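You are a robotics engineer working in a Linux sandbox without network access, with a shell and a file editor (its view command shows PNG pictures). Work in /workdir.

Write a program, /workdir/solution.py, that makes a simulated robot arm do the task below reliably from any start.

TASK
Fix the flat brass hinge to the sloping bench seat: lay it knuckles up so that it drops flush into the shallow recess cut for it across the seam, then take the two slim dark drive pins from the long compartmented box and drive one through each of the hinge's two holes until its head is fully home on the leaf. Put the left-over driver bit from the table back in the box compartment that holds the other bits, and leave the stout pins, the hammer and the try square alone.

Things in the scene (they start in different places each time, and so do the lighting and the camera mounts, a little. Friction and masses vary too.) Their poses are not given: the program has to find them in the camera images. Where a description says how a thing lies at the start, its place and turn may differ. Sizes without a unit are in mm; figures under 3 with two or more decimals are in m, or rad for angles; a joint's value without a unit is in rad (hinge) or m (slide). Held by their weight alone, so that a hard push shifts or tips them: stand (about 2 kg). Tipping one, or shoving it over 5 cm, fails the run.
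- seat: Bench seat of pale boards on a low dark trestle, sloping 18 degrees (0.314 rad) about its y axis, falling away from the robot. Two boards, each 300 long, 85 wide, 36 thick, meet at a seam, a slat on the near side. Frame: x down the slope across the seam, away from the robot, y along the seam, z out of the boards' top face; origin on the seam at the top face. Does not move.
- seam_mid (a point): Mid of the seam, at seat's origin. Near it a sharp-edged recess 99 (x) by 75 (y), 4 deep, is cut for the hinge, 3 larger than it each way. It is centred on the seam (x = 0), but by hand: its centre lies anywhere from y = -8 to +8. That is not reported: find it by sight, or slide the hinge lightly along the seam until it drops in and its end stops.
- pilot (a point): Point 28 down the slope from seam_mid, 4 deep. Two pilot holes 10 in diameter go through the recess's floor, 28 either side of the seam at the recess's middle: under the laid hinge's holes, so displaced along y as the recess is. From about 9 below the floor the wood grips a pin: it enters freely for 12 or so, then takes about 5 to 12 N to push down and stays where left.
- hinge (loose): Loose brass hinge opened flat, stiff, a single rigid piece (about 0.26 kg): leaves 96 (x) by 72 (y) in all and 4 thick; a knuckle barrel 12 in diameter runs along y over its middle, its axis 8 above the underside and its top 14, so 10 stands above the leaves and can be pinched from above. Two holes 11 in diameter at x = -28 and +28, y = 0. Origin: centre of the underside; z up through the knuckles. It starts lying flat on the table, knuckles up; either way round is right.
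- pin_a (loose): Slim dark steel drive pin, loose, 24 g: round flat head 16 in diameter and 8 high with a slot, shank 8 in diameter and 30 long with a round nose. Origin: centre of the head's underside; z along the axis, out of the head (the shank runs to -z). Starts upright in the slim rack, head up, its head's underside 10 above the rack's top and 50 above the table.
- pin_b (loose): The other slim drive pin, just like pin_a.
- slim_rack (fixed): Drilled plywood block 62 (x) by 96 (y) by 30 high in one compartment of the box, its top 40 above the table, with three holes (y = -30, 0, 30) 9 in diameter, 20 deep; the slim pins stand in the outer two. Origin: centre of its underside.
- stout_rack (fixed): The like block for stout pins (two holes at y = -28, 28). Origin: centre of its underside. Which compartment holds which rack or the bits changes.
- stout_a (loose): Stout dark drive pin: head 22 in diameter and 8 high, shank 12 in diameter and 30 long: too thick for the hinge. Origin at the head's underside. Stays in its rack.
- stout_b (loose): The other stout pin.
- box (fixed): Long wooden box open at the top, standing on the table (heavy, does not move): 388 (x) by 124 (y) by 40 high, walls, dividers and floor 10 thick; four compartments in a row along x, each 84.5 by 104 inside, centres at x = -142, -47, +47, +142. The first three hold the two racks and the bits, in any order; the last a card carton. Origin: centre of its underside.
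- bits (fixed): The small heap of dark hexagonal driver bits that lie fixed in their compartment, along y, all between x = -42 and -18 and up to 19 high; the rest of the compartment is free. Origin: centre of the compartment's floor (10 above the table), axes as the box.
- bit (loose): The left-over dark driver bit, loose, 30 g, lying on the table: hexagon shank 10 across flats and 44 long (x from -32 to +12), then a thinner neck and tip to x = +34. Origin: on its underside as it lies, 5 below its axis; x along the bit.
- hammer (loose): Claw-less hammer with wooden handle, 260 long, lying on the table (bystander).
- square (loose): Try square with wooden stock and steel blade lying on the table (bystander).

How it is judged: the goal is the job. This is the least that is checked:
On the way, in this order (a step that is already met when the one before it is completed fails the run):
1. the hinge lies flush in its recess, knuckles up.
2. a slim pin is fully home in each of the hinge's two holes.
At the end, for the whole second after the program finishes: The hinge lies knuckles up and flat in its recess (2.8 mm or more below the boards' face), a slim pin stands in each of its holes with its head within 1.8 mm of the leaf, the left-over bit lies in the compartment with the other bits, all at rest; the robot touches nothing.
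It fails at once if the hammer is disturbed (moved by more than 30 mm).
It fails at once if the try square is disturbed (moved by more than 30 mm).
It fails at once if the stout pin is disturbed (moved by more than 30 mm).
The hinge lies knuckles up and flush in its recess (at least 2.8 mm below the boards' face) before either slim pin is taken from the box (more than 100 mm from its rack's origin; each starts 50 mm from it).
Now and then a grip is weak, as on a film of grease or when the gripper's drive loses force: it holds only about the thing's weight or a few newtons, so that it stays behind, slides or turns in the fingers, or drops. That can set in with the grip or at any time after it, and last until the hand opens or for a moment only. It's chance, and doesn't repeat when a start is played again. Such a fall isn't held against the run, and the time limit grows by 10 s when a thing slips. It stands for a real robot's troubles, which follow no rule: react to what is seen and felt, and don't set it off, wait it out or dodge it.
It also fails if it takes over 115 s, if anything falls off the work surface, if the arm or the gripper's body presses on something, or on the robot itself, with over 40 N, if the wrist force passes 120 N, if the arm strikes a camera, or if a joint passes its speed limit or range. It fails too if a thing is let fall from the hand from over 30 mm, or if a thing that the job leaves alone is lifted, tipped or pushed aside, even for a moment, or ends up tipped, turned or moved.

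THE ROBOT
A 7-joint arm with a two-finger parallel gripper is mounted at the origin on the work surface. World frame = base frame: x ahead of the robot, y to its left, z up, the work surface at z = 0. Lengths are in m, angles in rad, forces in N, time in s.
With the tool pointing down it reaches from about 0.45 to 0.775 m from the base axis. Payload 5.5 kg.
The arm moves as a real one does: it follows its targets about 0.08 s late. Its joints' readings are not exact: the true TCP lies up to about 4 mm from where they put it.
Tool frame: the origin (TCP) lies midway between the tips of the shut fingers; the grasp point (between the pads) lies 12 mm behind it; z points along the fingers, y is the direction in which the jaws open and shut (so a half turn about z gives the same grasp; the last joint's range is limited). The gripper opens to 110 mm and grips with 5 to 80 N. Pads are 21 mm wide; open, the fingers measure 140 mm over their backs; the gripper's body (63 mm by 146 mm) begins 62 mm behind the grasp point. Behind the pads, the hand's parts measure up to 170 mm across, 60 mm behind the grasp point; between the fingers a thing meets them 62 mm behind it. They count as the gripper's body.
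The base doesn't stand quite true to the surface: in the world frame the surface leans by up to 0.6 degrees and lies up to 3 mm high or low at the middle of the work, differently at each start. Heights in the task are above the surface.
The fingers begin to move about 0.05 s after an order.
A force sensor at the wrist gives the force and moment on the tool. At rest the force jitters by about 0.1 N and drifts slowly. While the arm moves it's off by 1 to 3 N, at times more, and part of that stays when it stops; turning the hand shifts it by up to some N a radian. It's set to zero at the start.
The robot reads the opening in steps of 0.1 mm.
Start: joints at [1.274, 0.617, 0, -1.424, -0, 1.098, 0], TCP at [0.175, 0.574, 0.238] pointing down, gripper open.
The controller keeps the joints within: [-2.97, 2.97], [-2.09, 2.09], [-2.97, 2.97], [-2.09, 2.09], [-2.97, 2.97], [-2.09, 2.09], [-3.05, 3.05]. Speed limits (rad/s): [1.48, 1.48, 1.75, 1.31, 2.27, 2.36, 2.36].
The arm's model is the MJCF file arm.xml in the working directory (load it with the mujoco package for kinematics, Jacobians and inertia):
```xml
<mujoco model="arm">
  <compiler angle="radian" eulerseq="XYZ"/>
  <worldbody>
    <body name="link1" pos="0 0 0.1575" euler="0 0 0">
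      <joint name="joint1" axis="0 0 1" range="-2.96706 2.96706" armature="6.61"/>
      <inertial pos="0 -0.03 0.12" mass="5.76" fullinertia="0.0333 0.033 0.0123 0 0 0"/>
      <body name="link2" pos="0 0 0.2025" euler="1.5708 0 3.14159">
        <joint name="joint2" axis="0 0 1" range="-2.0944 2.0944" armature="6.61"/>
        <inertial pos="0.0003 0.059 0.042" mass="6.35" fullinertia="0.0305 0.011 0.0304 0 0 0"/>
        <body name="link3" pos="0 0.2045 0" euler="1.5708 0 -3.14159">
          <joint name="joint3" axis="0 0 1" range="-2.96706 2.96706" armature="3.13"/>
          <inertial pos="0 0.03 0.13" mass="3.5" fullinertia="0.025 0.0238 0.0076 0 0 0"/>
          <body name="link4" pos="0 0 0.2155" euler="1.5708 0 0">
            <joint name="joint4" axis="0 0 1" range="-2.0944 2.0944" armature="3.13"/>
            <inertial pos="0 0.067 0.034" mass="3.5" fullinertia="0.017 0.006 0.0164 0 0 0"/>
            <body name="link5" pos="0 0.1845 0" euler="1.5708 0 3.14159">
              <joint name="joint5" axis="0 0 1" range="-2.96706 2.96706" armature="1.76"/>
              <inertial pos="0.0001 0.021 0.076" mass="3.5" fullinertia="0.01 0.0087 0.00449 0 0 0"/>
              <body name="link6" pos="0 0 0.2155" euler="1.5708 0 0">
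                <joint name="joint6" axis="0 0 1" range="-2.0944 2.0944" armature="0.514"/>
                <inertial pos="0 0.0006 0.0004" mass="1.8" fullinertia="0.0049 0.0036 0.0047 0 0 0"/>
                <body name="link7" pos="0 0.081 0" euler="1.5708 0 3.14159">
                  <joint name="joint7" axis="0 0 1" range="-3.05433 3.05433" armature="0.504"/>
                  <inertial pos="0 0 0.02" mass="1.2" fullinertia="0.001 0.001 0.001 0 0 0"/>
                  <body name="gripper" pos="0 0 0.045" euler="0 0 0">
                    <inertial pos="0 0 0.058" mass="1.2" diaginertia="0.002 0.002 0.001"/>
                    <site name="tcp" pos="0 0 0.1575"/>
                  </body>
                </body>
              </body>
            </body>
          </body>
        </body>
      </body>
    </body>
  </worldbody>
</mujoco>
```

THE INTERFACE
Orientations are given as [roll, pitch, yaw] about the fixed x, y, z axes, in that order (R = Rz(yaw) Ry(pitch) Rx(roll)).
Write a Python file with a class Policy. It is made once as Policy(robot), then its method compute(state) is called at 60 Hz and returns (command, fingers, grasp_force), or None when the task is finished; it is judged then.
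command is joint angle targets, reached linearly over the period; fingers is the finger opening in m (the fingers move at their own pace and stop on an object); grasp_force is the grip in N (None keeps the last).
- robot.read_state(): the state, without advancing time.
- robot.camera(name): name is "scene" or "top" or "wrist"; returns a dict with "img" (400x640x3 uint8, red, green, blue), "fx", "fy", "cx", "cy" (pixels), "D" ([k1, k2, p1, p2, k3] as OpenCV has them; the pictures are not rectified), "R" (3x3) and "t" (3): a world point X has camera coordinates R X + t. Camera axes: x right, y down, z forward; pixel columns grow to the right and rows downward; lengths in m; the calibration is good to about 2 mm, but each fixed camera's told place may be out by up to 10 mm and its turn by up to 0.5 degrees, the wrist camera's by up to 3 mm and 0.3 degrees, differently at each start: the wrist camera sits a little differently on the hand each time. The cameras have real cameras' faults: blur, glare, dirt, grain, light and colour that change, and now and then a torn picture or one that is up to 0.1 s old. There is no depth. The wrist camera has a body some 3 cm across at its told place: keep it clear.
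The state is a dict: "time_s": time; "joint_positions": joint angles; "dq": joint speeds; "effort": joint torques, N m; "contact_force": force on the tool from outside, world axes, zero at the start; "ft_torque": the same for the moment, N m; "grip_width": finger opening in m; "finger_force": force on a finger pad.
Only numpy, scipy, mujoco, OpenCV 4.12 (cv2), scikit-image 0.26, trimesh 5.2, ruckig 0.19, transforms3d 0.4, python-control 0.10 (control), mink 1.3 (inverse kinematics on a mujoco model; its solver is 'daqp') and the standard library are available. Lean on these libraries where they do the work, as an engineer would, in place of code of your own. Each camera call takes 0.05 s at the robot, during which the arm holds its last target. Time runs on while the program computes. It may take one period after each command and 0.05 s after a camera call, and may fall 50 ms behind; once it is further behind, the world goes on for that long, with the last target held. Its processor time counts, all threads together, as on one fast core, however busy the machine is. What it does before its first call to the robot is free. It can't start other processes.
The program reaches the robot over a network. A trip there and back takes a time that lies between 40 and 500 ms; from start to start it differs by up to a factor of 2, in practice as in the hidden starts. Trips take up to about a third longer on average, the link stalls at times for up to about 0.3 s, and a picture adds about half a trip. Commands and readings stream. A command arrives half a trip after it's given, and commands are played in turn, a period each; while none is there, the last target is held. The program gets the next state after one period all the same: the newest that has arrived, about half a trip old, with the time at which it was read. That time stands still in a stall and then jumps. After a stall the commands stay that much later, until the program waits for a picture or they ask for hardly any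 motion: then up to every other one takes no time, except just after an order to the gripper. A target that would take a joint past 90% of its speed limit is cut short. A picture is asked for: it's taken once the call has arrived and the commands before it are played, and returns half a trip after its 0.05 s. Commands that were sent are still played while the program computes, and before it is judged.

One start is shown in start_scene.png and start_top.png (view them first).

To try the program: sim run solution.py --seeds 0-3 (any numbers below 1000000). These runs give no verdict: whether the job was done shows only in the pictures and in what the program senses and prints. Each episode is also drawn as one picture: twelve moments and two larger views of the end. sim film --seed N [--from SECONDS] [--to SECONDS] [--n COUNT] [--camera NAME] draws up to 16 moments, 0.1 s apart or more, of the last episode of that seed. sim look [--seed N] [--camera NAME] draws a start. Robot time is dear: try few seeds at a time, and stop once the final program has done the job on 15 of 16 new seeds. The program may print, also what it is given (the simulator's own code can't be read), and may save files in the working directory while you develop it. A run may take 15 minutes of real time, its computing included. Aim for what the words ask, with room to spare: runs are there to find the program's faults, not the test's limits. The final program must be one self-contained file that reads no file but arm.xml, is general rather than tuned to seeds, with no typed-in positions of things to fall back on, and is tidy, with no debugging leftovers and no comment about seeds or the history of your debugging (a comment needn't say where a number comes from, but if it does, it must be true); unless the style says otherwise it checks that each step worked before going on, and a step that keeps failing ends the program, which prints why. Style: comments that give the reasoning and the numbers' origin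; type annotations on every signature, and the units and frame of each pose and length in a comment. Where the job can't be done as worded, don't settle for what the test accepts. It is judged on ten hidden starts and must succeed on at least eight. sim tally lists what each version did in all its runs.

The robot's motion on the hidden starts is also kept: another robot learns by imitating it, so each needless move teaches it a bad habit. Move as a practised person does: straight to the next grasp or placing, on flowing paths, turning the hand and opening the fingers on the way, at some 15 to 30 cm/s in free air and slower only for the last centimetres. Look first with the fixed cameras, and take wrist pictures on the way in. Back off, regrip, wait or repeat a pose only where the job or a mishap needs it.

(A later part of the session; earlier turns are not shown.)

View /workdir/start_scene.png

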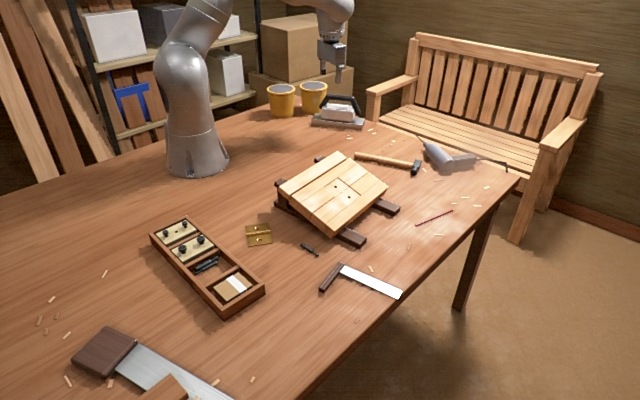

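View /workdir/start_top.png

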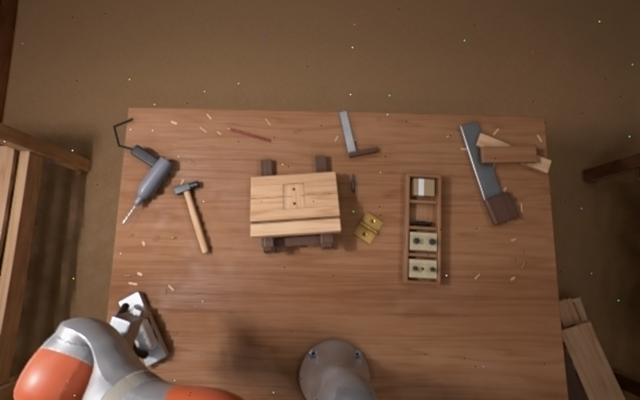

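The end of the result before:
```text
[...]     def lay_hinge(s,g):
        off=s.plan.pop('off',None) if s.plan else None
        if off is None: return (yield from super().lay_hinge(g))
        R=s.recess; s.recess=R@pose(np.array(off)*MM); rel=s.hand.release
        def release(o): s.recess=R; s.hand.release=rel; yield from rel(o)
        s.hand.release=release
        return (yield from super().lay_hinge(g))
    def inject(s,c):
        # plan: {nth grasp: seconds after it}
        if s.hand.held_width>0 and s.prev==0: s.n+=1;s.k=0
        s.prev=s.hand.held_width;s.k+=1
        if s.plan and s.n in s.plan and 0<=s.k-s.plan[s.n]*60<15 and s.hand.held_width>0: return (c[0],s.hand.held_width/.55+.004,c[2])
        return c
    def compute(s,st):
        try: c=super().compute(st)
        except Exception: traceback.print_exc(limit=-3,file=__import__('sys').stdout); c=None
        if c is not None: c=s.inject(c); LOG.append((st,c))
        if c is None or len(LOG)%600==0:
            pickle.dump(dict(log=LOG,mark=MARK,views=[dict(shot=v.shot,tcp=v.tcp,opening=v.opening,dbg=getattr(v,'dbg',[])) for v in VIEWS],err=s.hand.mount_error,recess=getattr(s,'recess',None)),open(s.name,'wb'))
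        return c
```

```bash
cd /workdir && sed -n 265,285p src/g_job.py; cat show.py; ls -t data | head -6; sim tally | tail -20
```

```bash
cd /workdir && sim film --seed 30 --n 16 2>&1 | tail -3; ls -t *.png | head
```

```text
                if (yield from self.lay_hinge(grasp)):
                    return
                print("The hinge does not lie flush; laying it again.")
                hinge = yield from self.retrieve("hinge", self.recess, self.recess[:3, 3], heading)
            except Slipped as slip:
                hinge = yield from self.retrieve("hinge", hinge, slip.where, heading)
            if self.flush(hinge):  # it has dropped in by itself
                return
        raise Failure("the hinge will not go into its recess")

    def flush(self, hinge: Array) -> bool:
        """Whether the hinge lies within the recess with no corner more than 2 mm off its floor.
        Caught on the rim, a corner is 4 mm up."""
        corners = apply(inverse(self.recess) @ hinge, [(x, y, 0) for x in (-0.048, 0.048) for y in (-0.036, 0.036)])
        log("flush", vec(inverse(self.recess) @ hinge), corners[:, 2].max() * 1000 + 4) #DBG
        return bool((np.abs(corners[:, :2]) < (0.052, 0.04)).all() and corners[:, 2].max() < -2 * MM)

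    def lay_hinge(self, grasp: Grasp) -> Script:
        """Carries the hinge over, lowers it and lets go. Returns whether it was both felt to reach the
        floor and seen to lie flush."""
        hand, up = self.hand, self.recess[:3, 2]
import sys,pickle,glob,types
exec("".join(open(f).read() for f in ("src/a_head.py","src/b_view.py","src/e_arm.py","draw.py")))
f=glob.glob('data/r_*%s.pkl'%sys.argv[1])[0];d=pickle.load(open(f,'rb'));A=Arm()
ims=[draw(types.SimpleNamespace(**v),size=(480,400)) for v in d['views']]
if len(sys.argv)>2: ims=[ims[int(i)] for i in sys.argv[2].split(',')]
ims+=[ims[0]*0]*(-len(ims)%4)
cv2.imwrite('a.png',np.vstack([np.hstack(ims[i:i+4]) for i in range(0,len(ims),4)])[...,::-1])
import matplotlib;matplotlib.use('Agg');import matplotlib.pyplot as P
L=d['log'];t=np.array([s['time_s'] for s,c in L]);R=d['recess']
f,a=P.subplots(4,figsize=(19,12),sharex=True)
a[0].plot(t,np.array([s['contact_force'] for s,c in L])@R[:3,:3]);a[0].grid()
M=np.array([A.forward(s['joint_positions'])[:3,3] for s,c in L]);C=np.array([A.forward(c[0])[:3,3] for s,c in L])
a[1].plot(t,(M-R[:3,3])@R[:3,2]*1000,t,(C-R[:3,3])@R[:3,2]*1000,':');a[1].set_ylim(-5,60);a[1].grid()
a[2].plot(t,[[s['grip_width']*1000,s['finger_force']] for s,c in L]);a[3].plot(t[1:],np.linalg.norm(np.diff(C,axis=0),axis=1)*60)
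P.tight_layout();P.savefig('b.png')
r_1799218986596.pkl
r_1799218988909.pkl
r_1799218988116.pkl
r_1799218986613.pkl
r_1799218499106.pkl
r_1799218497931.pkl
version 1, probe.py: 8 runs, on seeds 0-7; peak wrist force 0 N, highest fall 0 mm, largest shift of a thing to be left alone 0 mm
version 2, probe.py: 4 runs, on seeds 10-13; peak wrist force 7 N, highest fall 0 mm, largest shift of a thing to be left alone 0 mm
version 3, dev.py: 2 runs, on seeds 0-1; peak wrist force 53 N, highest fall 1 mm, largest shift of a thing to be left alone 0 mm
version 4, dev.py: 4 runs, on seeds 2-5; peak wrist force 34 N, highest fall 0 mm, largest shift of a thing to be left alone 0 mm
version 5, dev.py: 4 runs, on seeds 6-9; peak wrist force 42 N, highest fall 86 mm, largest shift of a thing to be left alone 0 mm
version 6, dev.py: 4 runs, on seeds 20-23; peak wrist force 51 N, highest fall 55 mm, largest shift of a thing to be left alone 0 mm
version 7, dev.py: 4 runs, on seeds 24-27; peak wrist force 40 N, highest fall 94 mm, largest shift of a thing to be left alone 0 mm
version 8, dev.py: 4 runs, on seeds 28-31; peak wrist force 147 N, highest fall 111 mm, largest shift of a thing to be left alone 285 mm
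The program as it stands hasn't run.
```

```text
picture: /workdir/pics/part_2_30.png
a.png
b.png
c.png
start_scene.png
start_top.png
```

View /workdir/pics/part_2_30.png

```bash
cd /workdir && python show.py 8988909; cp b.png c.png; python show.py 8986596
```

View /workdir/c.png

View /workdir/a.png

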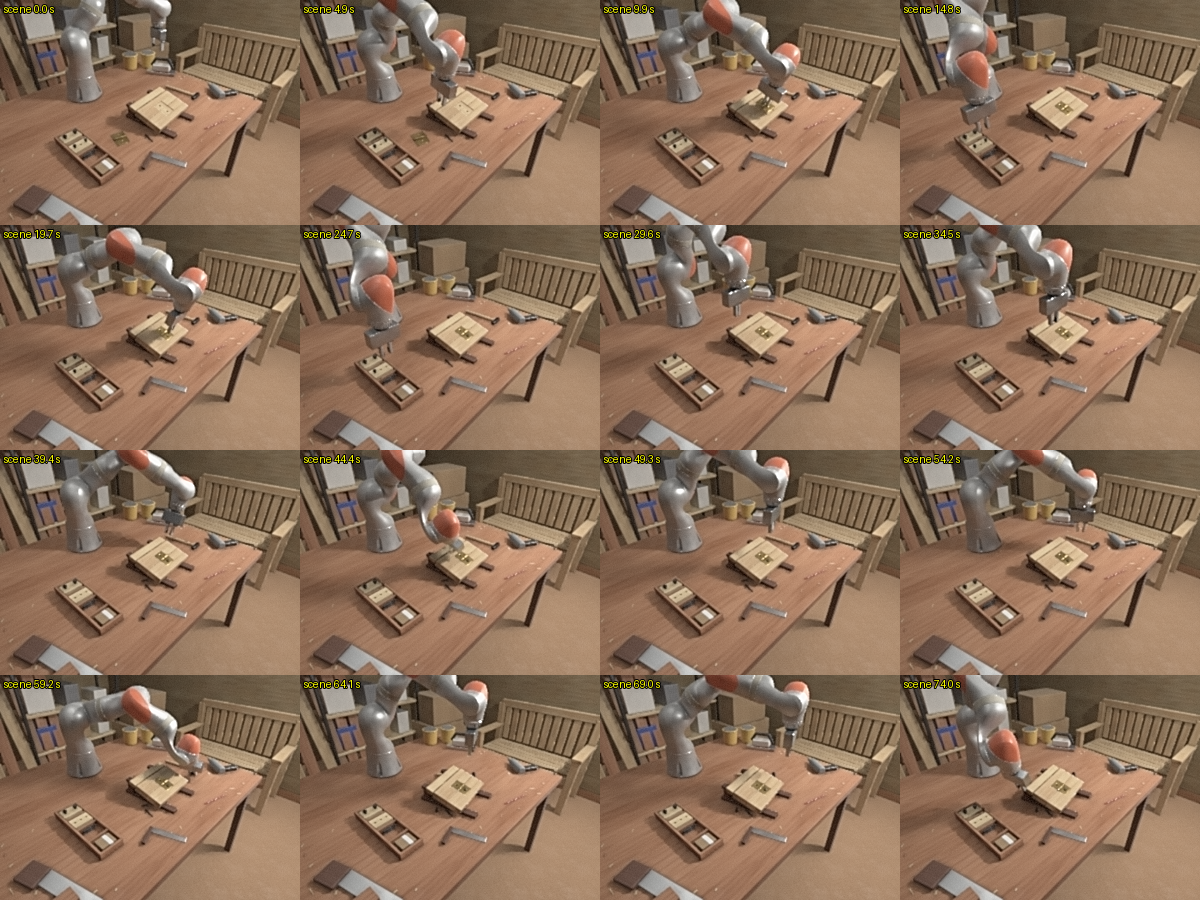

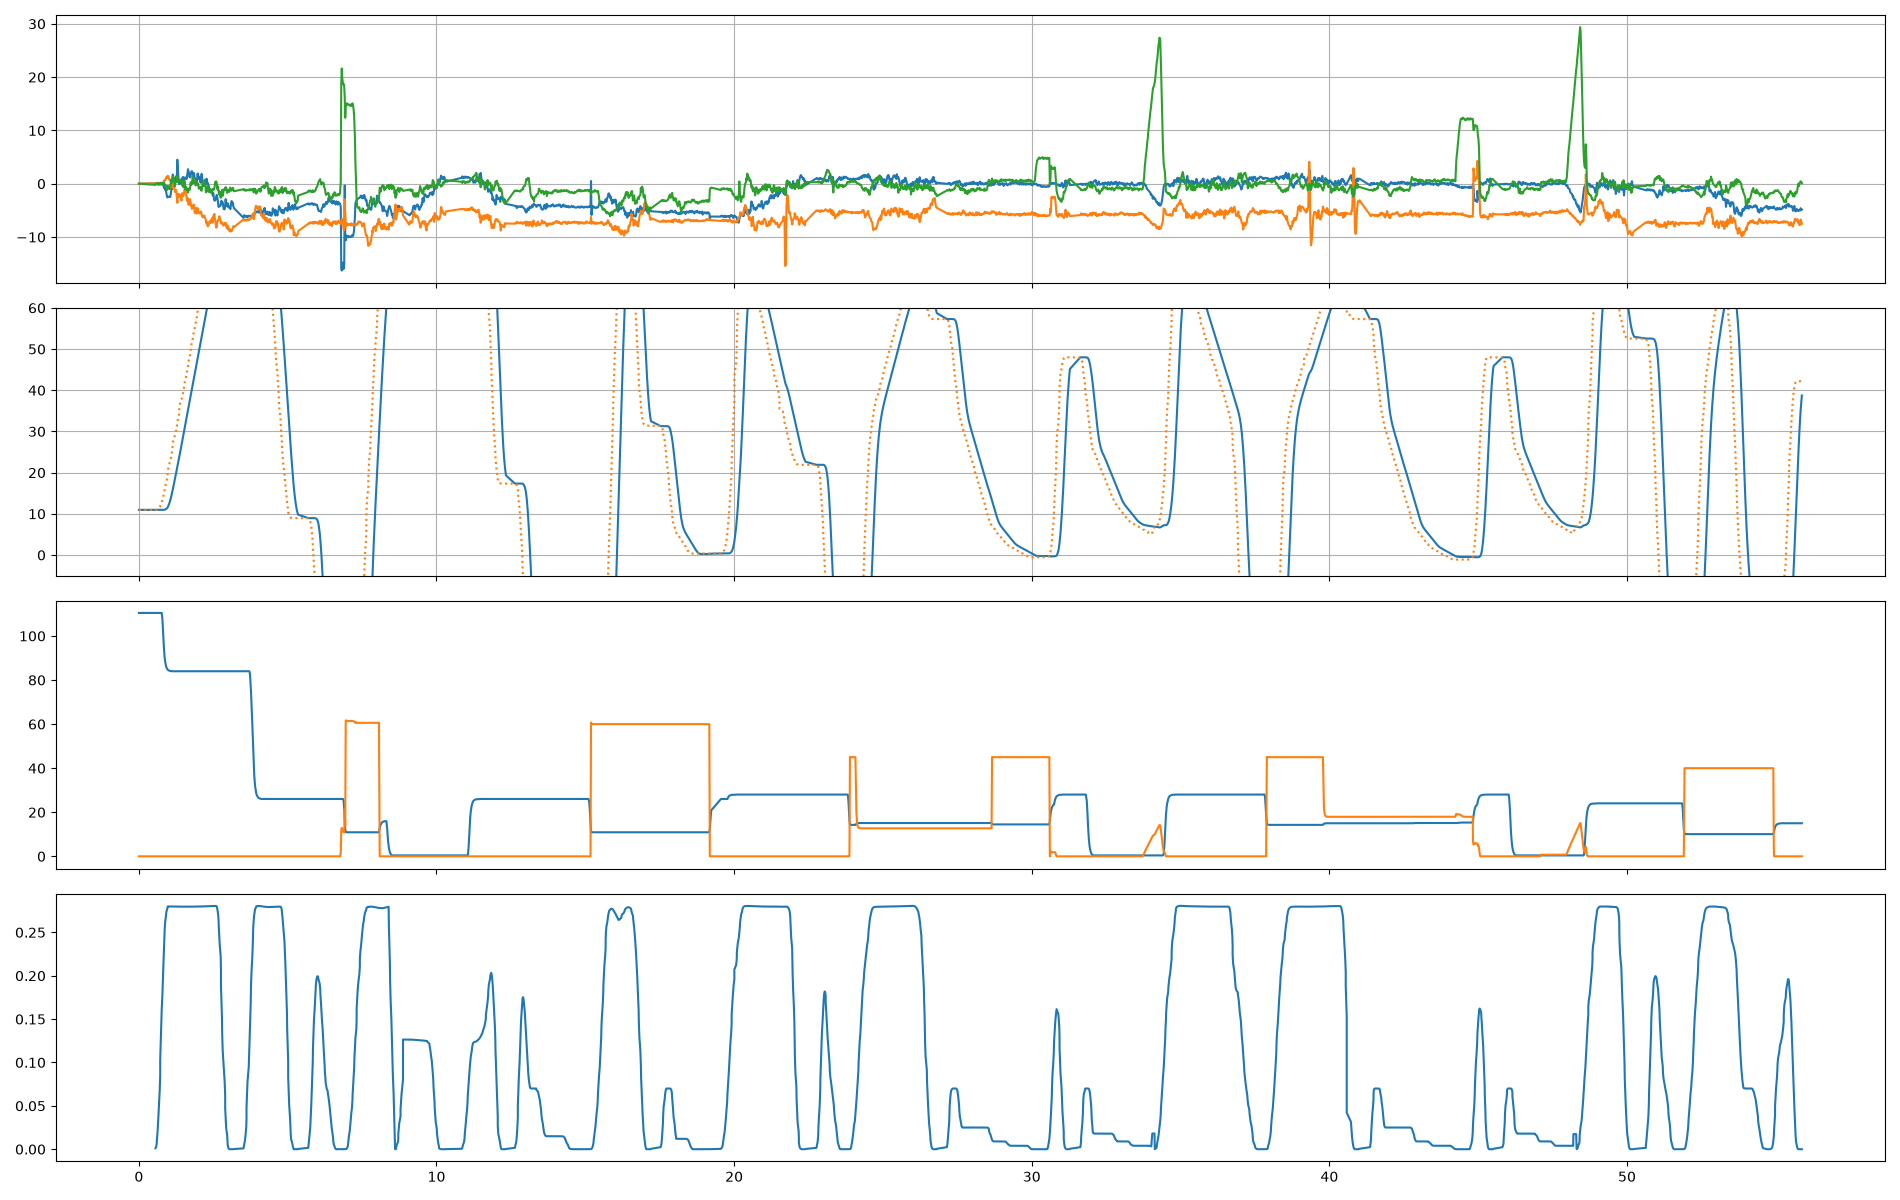

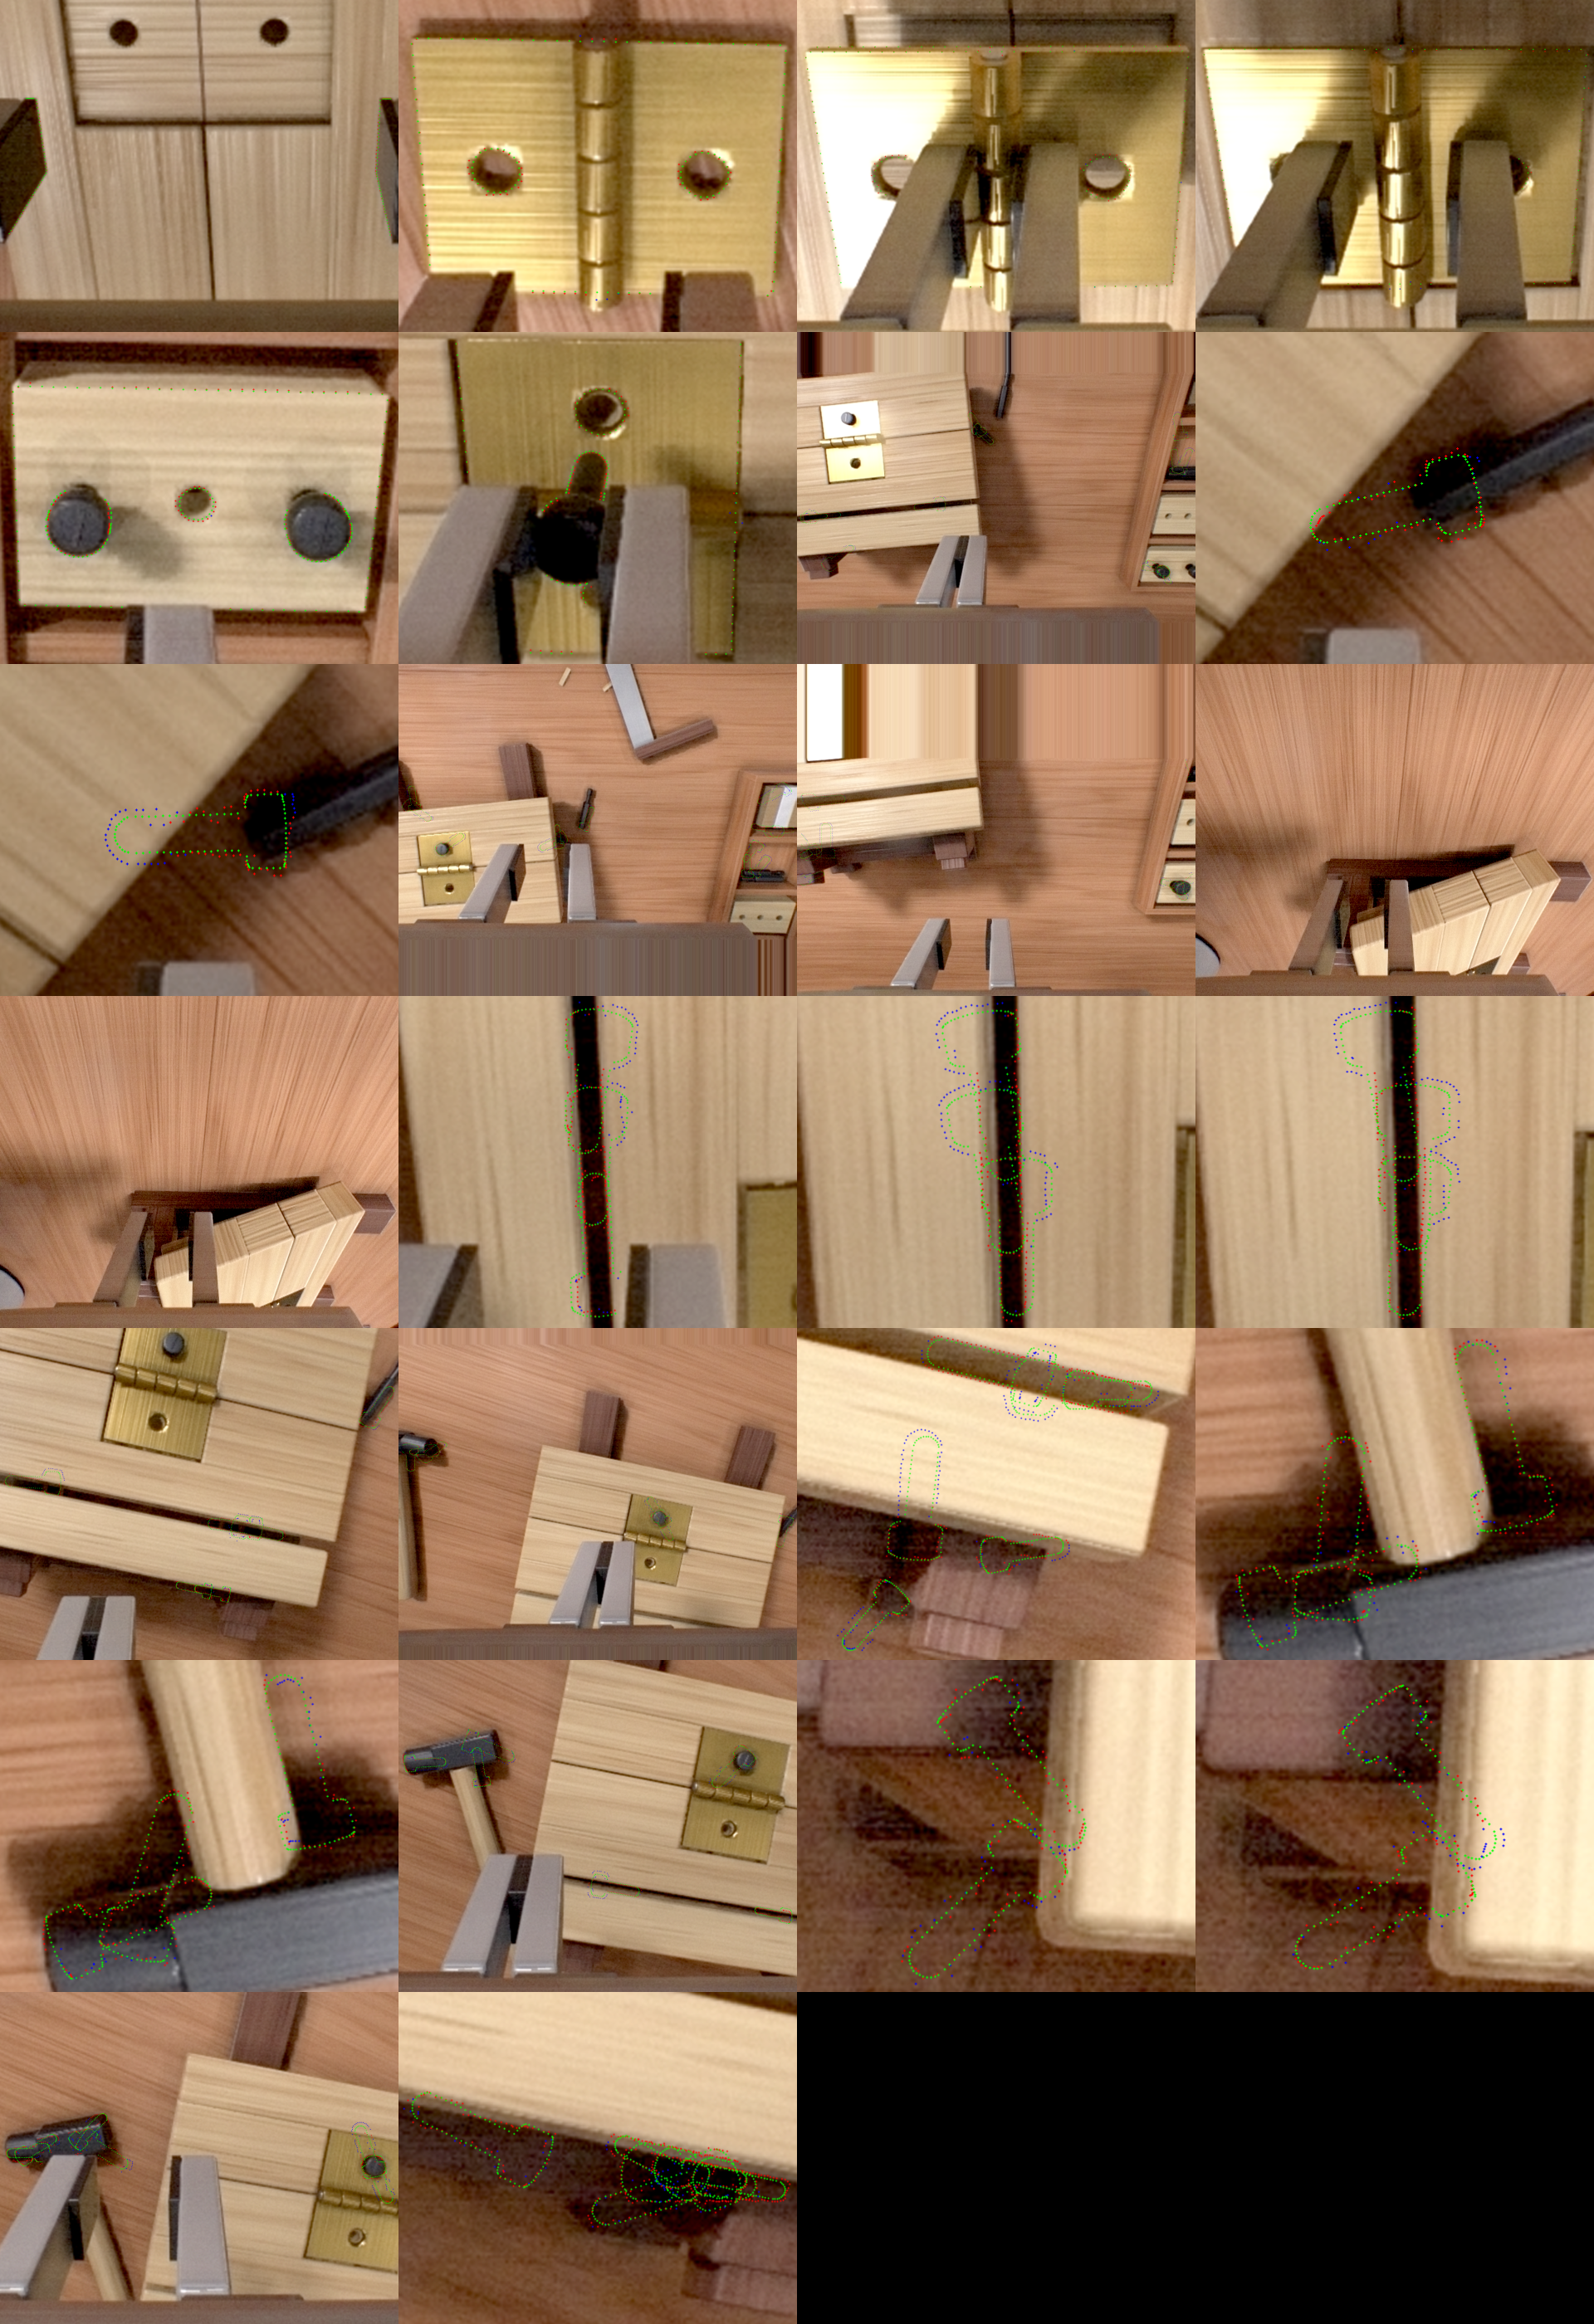

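```bash
cd /workdir && cat > t6.py <<'E'
import pickle,glob,numpy as np
for f in sorted(glob.glob('data/r_*.pkl'))[-16:]:
    d=pickle.load(open(f,'rb'))
    print(f[-11:],len(d['views']))
    s=''
    for i,v in enumerate(d['views']):
        if not v['dbg']: continue
        sup=[(np.mean((np.abs(m)<.9)&(w>.2)),len(m)) for _,_,m,w in v['dbg']]
        b=max(sup); s+=' [%d z%.0f n%d %.2f/%d]'%(i,v['tcp'][2,3]*1000,len(sup),b[0],b[1])
    print(s)
E
python t6.py; cat t5.py
```

```text
7957131.pkl 13
 [0 z155 n1 0.99/104] [1 z92 n1 0.89/143] [2 z230 n12 0.94/160] [3 z95 n1 0.93/149] [4 z107 n1 0.81/156] [5 z78 n1 0.73/100] [6 z114 n3 1.00/40] [7 z123 n3 0.86/42] [8 z140 n10 1.00/23] [9 z140 n3 0.63/41] [10 z89 n4 0.82/80] [12 z100 n2 0.81/80]
7957178.pkl 14
 [0 z155 n1 0.95/104] [1 z92 n1 0.85/142] [2 z106 n1 0.70/155] [3 z79 n1 0.67/100] [4 z167 n2 0.76/156] [5 z119 n3 0.93/200] [6 z230 n12 0.97/86] [7 z87 n2 1.00/74] [8 z118 n2 1.00/27] [9 z114 n5 0.75/40] [10 z114 n5 0.70/40] [11 z140 n3 0.86/42] [12 z91 n4 0.95/80] [13 z104 n2 0.82/80]
7957563.pkl 10
 [0 z155 n1 1.00/104] [1 z89 n1 0.88/160] [2 z103 n1 0.70/159] [3 z79 n1 0.88/93] [4 z116 n3 1.00/40] [5 z119 n3 0.81/43] [6 z116 n1 1.00/40] [7 z137 n3 0.91/35] [8 z88 n4 0.84/80] [9 z102 n2 0.90/80]
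7957837.pkl 10
 [0 z155 n1 1.00/104] [1 z90 n1 0.84/141] [2 z104 n1 0.84/156] [3 z75 n1 0.82/98] [4 z114 n3 1.00/40] [5 z116 n1 0.93/40] [6 z120 n3 0.89/38] [7 z138 n3 1.00/37] [8 z89 n4 0.89/80] [9 z101 n2 0.90/80]
8211558.pkl 11
 [0 z155 n1 0.97/104] [1 z90 n1 0.86/140] [2 z105 n1 0.84/153] [3 z79 n1 0.64/95] [4 z166 n17 0.68/141] [5 z186 n17 0.62/173] [6 z185 n17 0.64/145] [7 z165 n17 0.55/184] [8 z165 n17 0.53/189] [9 z230 n6 0.88/160] [10 z165 n2 0.81/155]
8211728.pkl 16
 [0 z155 n1 0.93/104] [1 z89 n1 0.87/144] [2 z230 n12 0.57/160] [3 z156 n17 0.53/160] [4 z156 n17 0.49/151] [5 z157 n17 0.48/151] [6 z157 n17 0.47/151] [7 z230 n6 0.96/160] [8 z91 n1 0.89/160] [9 z103 n1 0.80/157] [10 z74 n1 0.79/94] [11 z114 n3 1.00/40] [12 z119 n3 0.93/42] [13 z137 n3 0.90/40] [14 z88 n4 0.82/80] [15 z101 n2 0.90/80]
8212080.pkl 16
 [0 z155 n1 1.00/104] [1 z93 n1 0.89/142] [2 z108 n1 0.75/155] [3 z78 n1 0.87/95] [4 z119 n3 1.00/40] [5 z115 n5 0.29/48] [6 z115 n5 0.27/48] [7 z230 n12 0.87/45] [8 z179 n2 0.33/88] [9 z179 n2 0.32/88] [10 z164 n2 0.51/78] [11 z164 n2 0.49/78] [12 z230 n12 0.87/45] [13 z149 n2 0.35/68] [14 z149 n2 0.37/68] [15 z230 n6 0.45/82]
8212235.pkl 29
 [0 z155 n1 1.00/104] [1 z91 n1 0.82/159] [2 z106 n1 0.81/154] [3 z77 n1 0.83/95] [4 z118 n3 1.00/40] [5 z122 n3 0.93/40] [6 z230 n18 0.66/88] [7 z91 n2 0.44/88] [8 z91 n2 0.47/78] [9 z230 n9 0.67/88] [10 z122 n2 0.62/78] [11 z127 n2 0.53/88] [12 z127 n2 0.53/88] [13 z230 n18 0.65/84] [14 z127 n2 0.53/86] [15 z127 n2 0.55/86] [16 z91 n2 0.53/80] [17 z91 n2 0.51/78] [18 z230 n9 0.75/88] [19 z88 n2 0.59/86] [20 z88 n2 0.62/86] [21 z136 n1 0.69/90] [23 z136 n1 0.69/90] [25 z136 n1 0.69/90] [27 z136 n1 0.68/90]
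8497606.pkl 15
 [0 z155 n1 0.91/104] [1 z92 n1 0.89/160] [2 z107 n1 0.77/151] [3 z81 n1 0.49/93] [4 z81 n1 0.49/93] [5 z168 n2 0.83/143] [6 z107 n1 0.83/144] [7 z79 n1 0.79/80] [8 z115 n3 1.00/40] [9 z123 n3 0.88/101] [10 z140 n3 0.94/34] [11 z88 n2 0.90/80] [12 z230 n14 0.96/80] [13 z88 n2 0.97/80] [14 z99 n2 0.82/80]
8497931.pkl 14
 [0 z155 n1 1.00/104] [1 z93 n1 0.85/144] [2 z108 n1 0.82/157] [3 z78 n1 0.83/95] [4 z114 n3 1.00/40] [5 z230 n6 0.64/84] [6 z230 n4 0.93/86] [7 z88 n1 1.00/78] [8 z123 n8 1.00/27] [9 z123 n8 1.00/29] [10 z115 n5 0.80/40] [11 z141 n3 0.93/43] [12 z90 n2 0.84/80] [13 z101 n2 0.86/80]
8499106.pkl 17
 [0 z155 n1 0.86/104] [1 z90 n1 0.84/141] [2 z105 n1 0.82/158] [3 z76 n1 0.91/95] [4 z116 n3 1.00/40] [5 z121 n3 1.00/36] [6 z116 n1 0.95/40] [7 z138 n3 0.98/42] [8 z129 n5 0.95/40] [9 z90 n6 0.34/73] [10 z90 n6 0.32/73] [11 z99 n2 0.88/80] [12 z230 n24 0.86/43] [13 z131 n6 0.86/80] [14 z131 n6 0.65/80] [15 z130 n6 0.55/80] [16 z129 n6 0.74/68]
8499709.pkl 15
 [0 z155 n1 0.76/104] [1 z155 n1 0.75/104] [2 z155 n1 0.76/104] [5 z230 n1 0.97/160] [7 z230 n1 0.97/160] [8 z92 n16 0.90/160] [9 z103 n1 0.80/159] [10 z75 n1 0.87/94] [11 z116 n3 1.00/40] [12 z119 n3 0.92/106] [13 z230 n11 0.90/86] [14 z100 n3 0.63/76]
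8986596.pkl 26
 [0 z151 n1 1.00/104] [1 z89 n1 0.83/139] [2 z103 n1 0.82/155] [3 z74 n1 0.80/95] [4 z115 n3 1.00/40] [5 z119 n3 1.00/40] [6 z230 n12 0.77/86] [7 z107 n1 0.49/86] [8 z107 n1 0.37/86] [9 z230 n12 0.58/71] [10 z230 n10 0.63/38] [13 z189 n3 0.68/74] [14 z187 n3 0.44/82] [15 z187 n3 0.45/84] [16 z230 n6 0.67/88] [17 z230 n6 0.68/74] [18 z230 n6 0.49/84] [19 z86 n3 0.55/88] [20 z86 n3 0.60/88] [21 z230 n6 0.74/88] [22 z80 n2 0.48/88] [23 z80 n2 0.42/86] [24 z230 n6 0.56/82] [25 z230 n6 0.72/80]
8986613.pkl 15
 [0 z151 n1 0.96/104] [1 z93 n1 0.88/147] [2 z107 n1 0.81/156] [3 z78 n1 0.88/95] [4 z115 n3 1.00/40] [5 z230 n10 0.97/86] [6 z89 n1 0.95/86] [7 z89 n1 0.99/82] [8 z122 n2 1.00/28] [9 z114 n5 0.43/46] [10 z114 n5 0.50/46] [11 z114 n5 0.70/40] [12 z140 n3 1.00/43] [13 z89 n2 0.88/80] [14 z100 n2 0.84/80]
8988116.pkl 18
 [0 z151 n1 0.99/104] [1 z93 n1 0.86/160] [2 z108 n1 0.73/158] [3 z79 n1 0.72/90] [4 z117 n3 0.95/40] [5 z124 n8 0.79/76] [6 z141 n3 0.95/42] [7 z132 n5 0.78/40] [8 z91 n2 0.85/80] [9 z230 n18 0.70/80] [10 z230 n18 0.59/80] [11 z230 n12 0.30/80] [12 z102 n6 0.31/80] [13 z102 n6 0.29/80] [14 z101 n6 0.36/67] [15 z101 n6 0.40/62] [16 z131 n6 0.38/69] [17 z132 n6 0.38/69]
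8988909.pkl 13
 [0 z151 n1 1.00/104] [1 z90 n1 0.82/142] [2 z230 n3 0.96/160] [3 z93 n1 0.93/160] [4 z105 n1 0.82/156] [5 z75 n1 0.80/97] [6 z117 n3 1.00/40] [7 z121 n3 0.76/84] [8 z112 n5 0.75/40] [9 z138 n3 0.91/44] [10 z129 n5 0.50/48] [11 z90 n2 0.89/80] [12 z105 n2 0.85/80]
exec("".join(open(f).read() for f in ("src/a_head.py","src/b_view.py","src/c_top.py","src/d_fit.py","src/e_arm.py","draw.py")))
import pickle,glob,types
np.set_printoptions(precision=2,suppress=True,linewidth=160)
def vec(T): return None if T is None else np.r_[T[:3,3]*1000,np.degrees(Rotation.from_matrix(T[:3,:3]).as_euler('xyz'))].round(2)
C=CloseUp();o=[]
def get(n,i):
    d=pickle.load(open(glob.glob('data/r_*%s.pkl'%n)[0],'rb'));v=d['views'][i];return WristView(v['shot'],v['tcp'],v['opening'],d['err']),d['recess']
for n,i,name in (('957178',6,'pin'),('212080',7,'pin'),('212080',12,'pin'),('212235',6,'pin'),('957131',2,'hinge'),('211728',7,'hinge')):
    v,R=get(n,i);print(n,i,v.tcp[:3,3])
    for p,c in C.rough(v,name,pose((*v.tcp[:2,3],R[2,3]-.08)),C.WIDE,lambda p:p.points[...,0]>0,5):
        T,s=C.refine(v,name,p,3);print('  ',vec(T),round(c,2),round(s,2))
    o.append(draw(v,2,(800,500)))
for i in (4,5):
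    v,R=get('211558',i)
    for p,c in C.rough(v,'hinge',R,C.NEAR,lambda p:~p.outside(R,(.045,.045)),3):
        T,s=C.refine(v,'hinge',p,4);print('  ',vec(inverse(R)@p),vec(inverse(R)@T),round(c,2),round(s,2))
    print(vec(inverse(R)@C.laid_hinge(v,R,False)))
cv2.imwrite('a.png',np.vstack([np.hstack(o[i:i+2]) for i in range(0,len(o),2)])[...,::-1])
```

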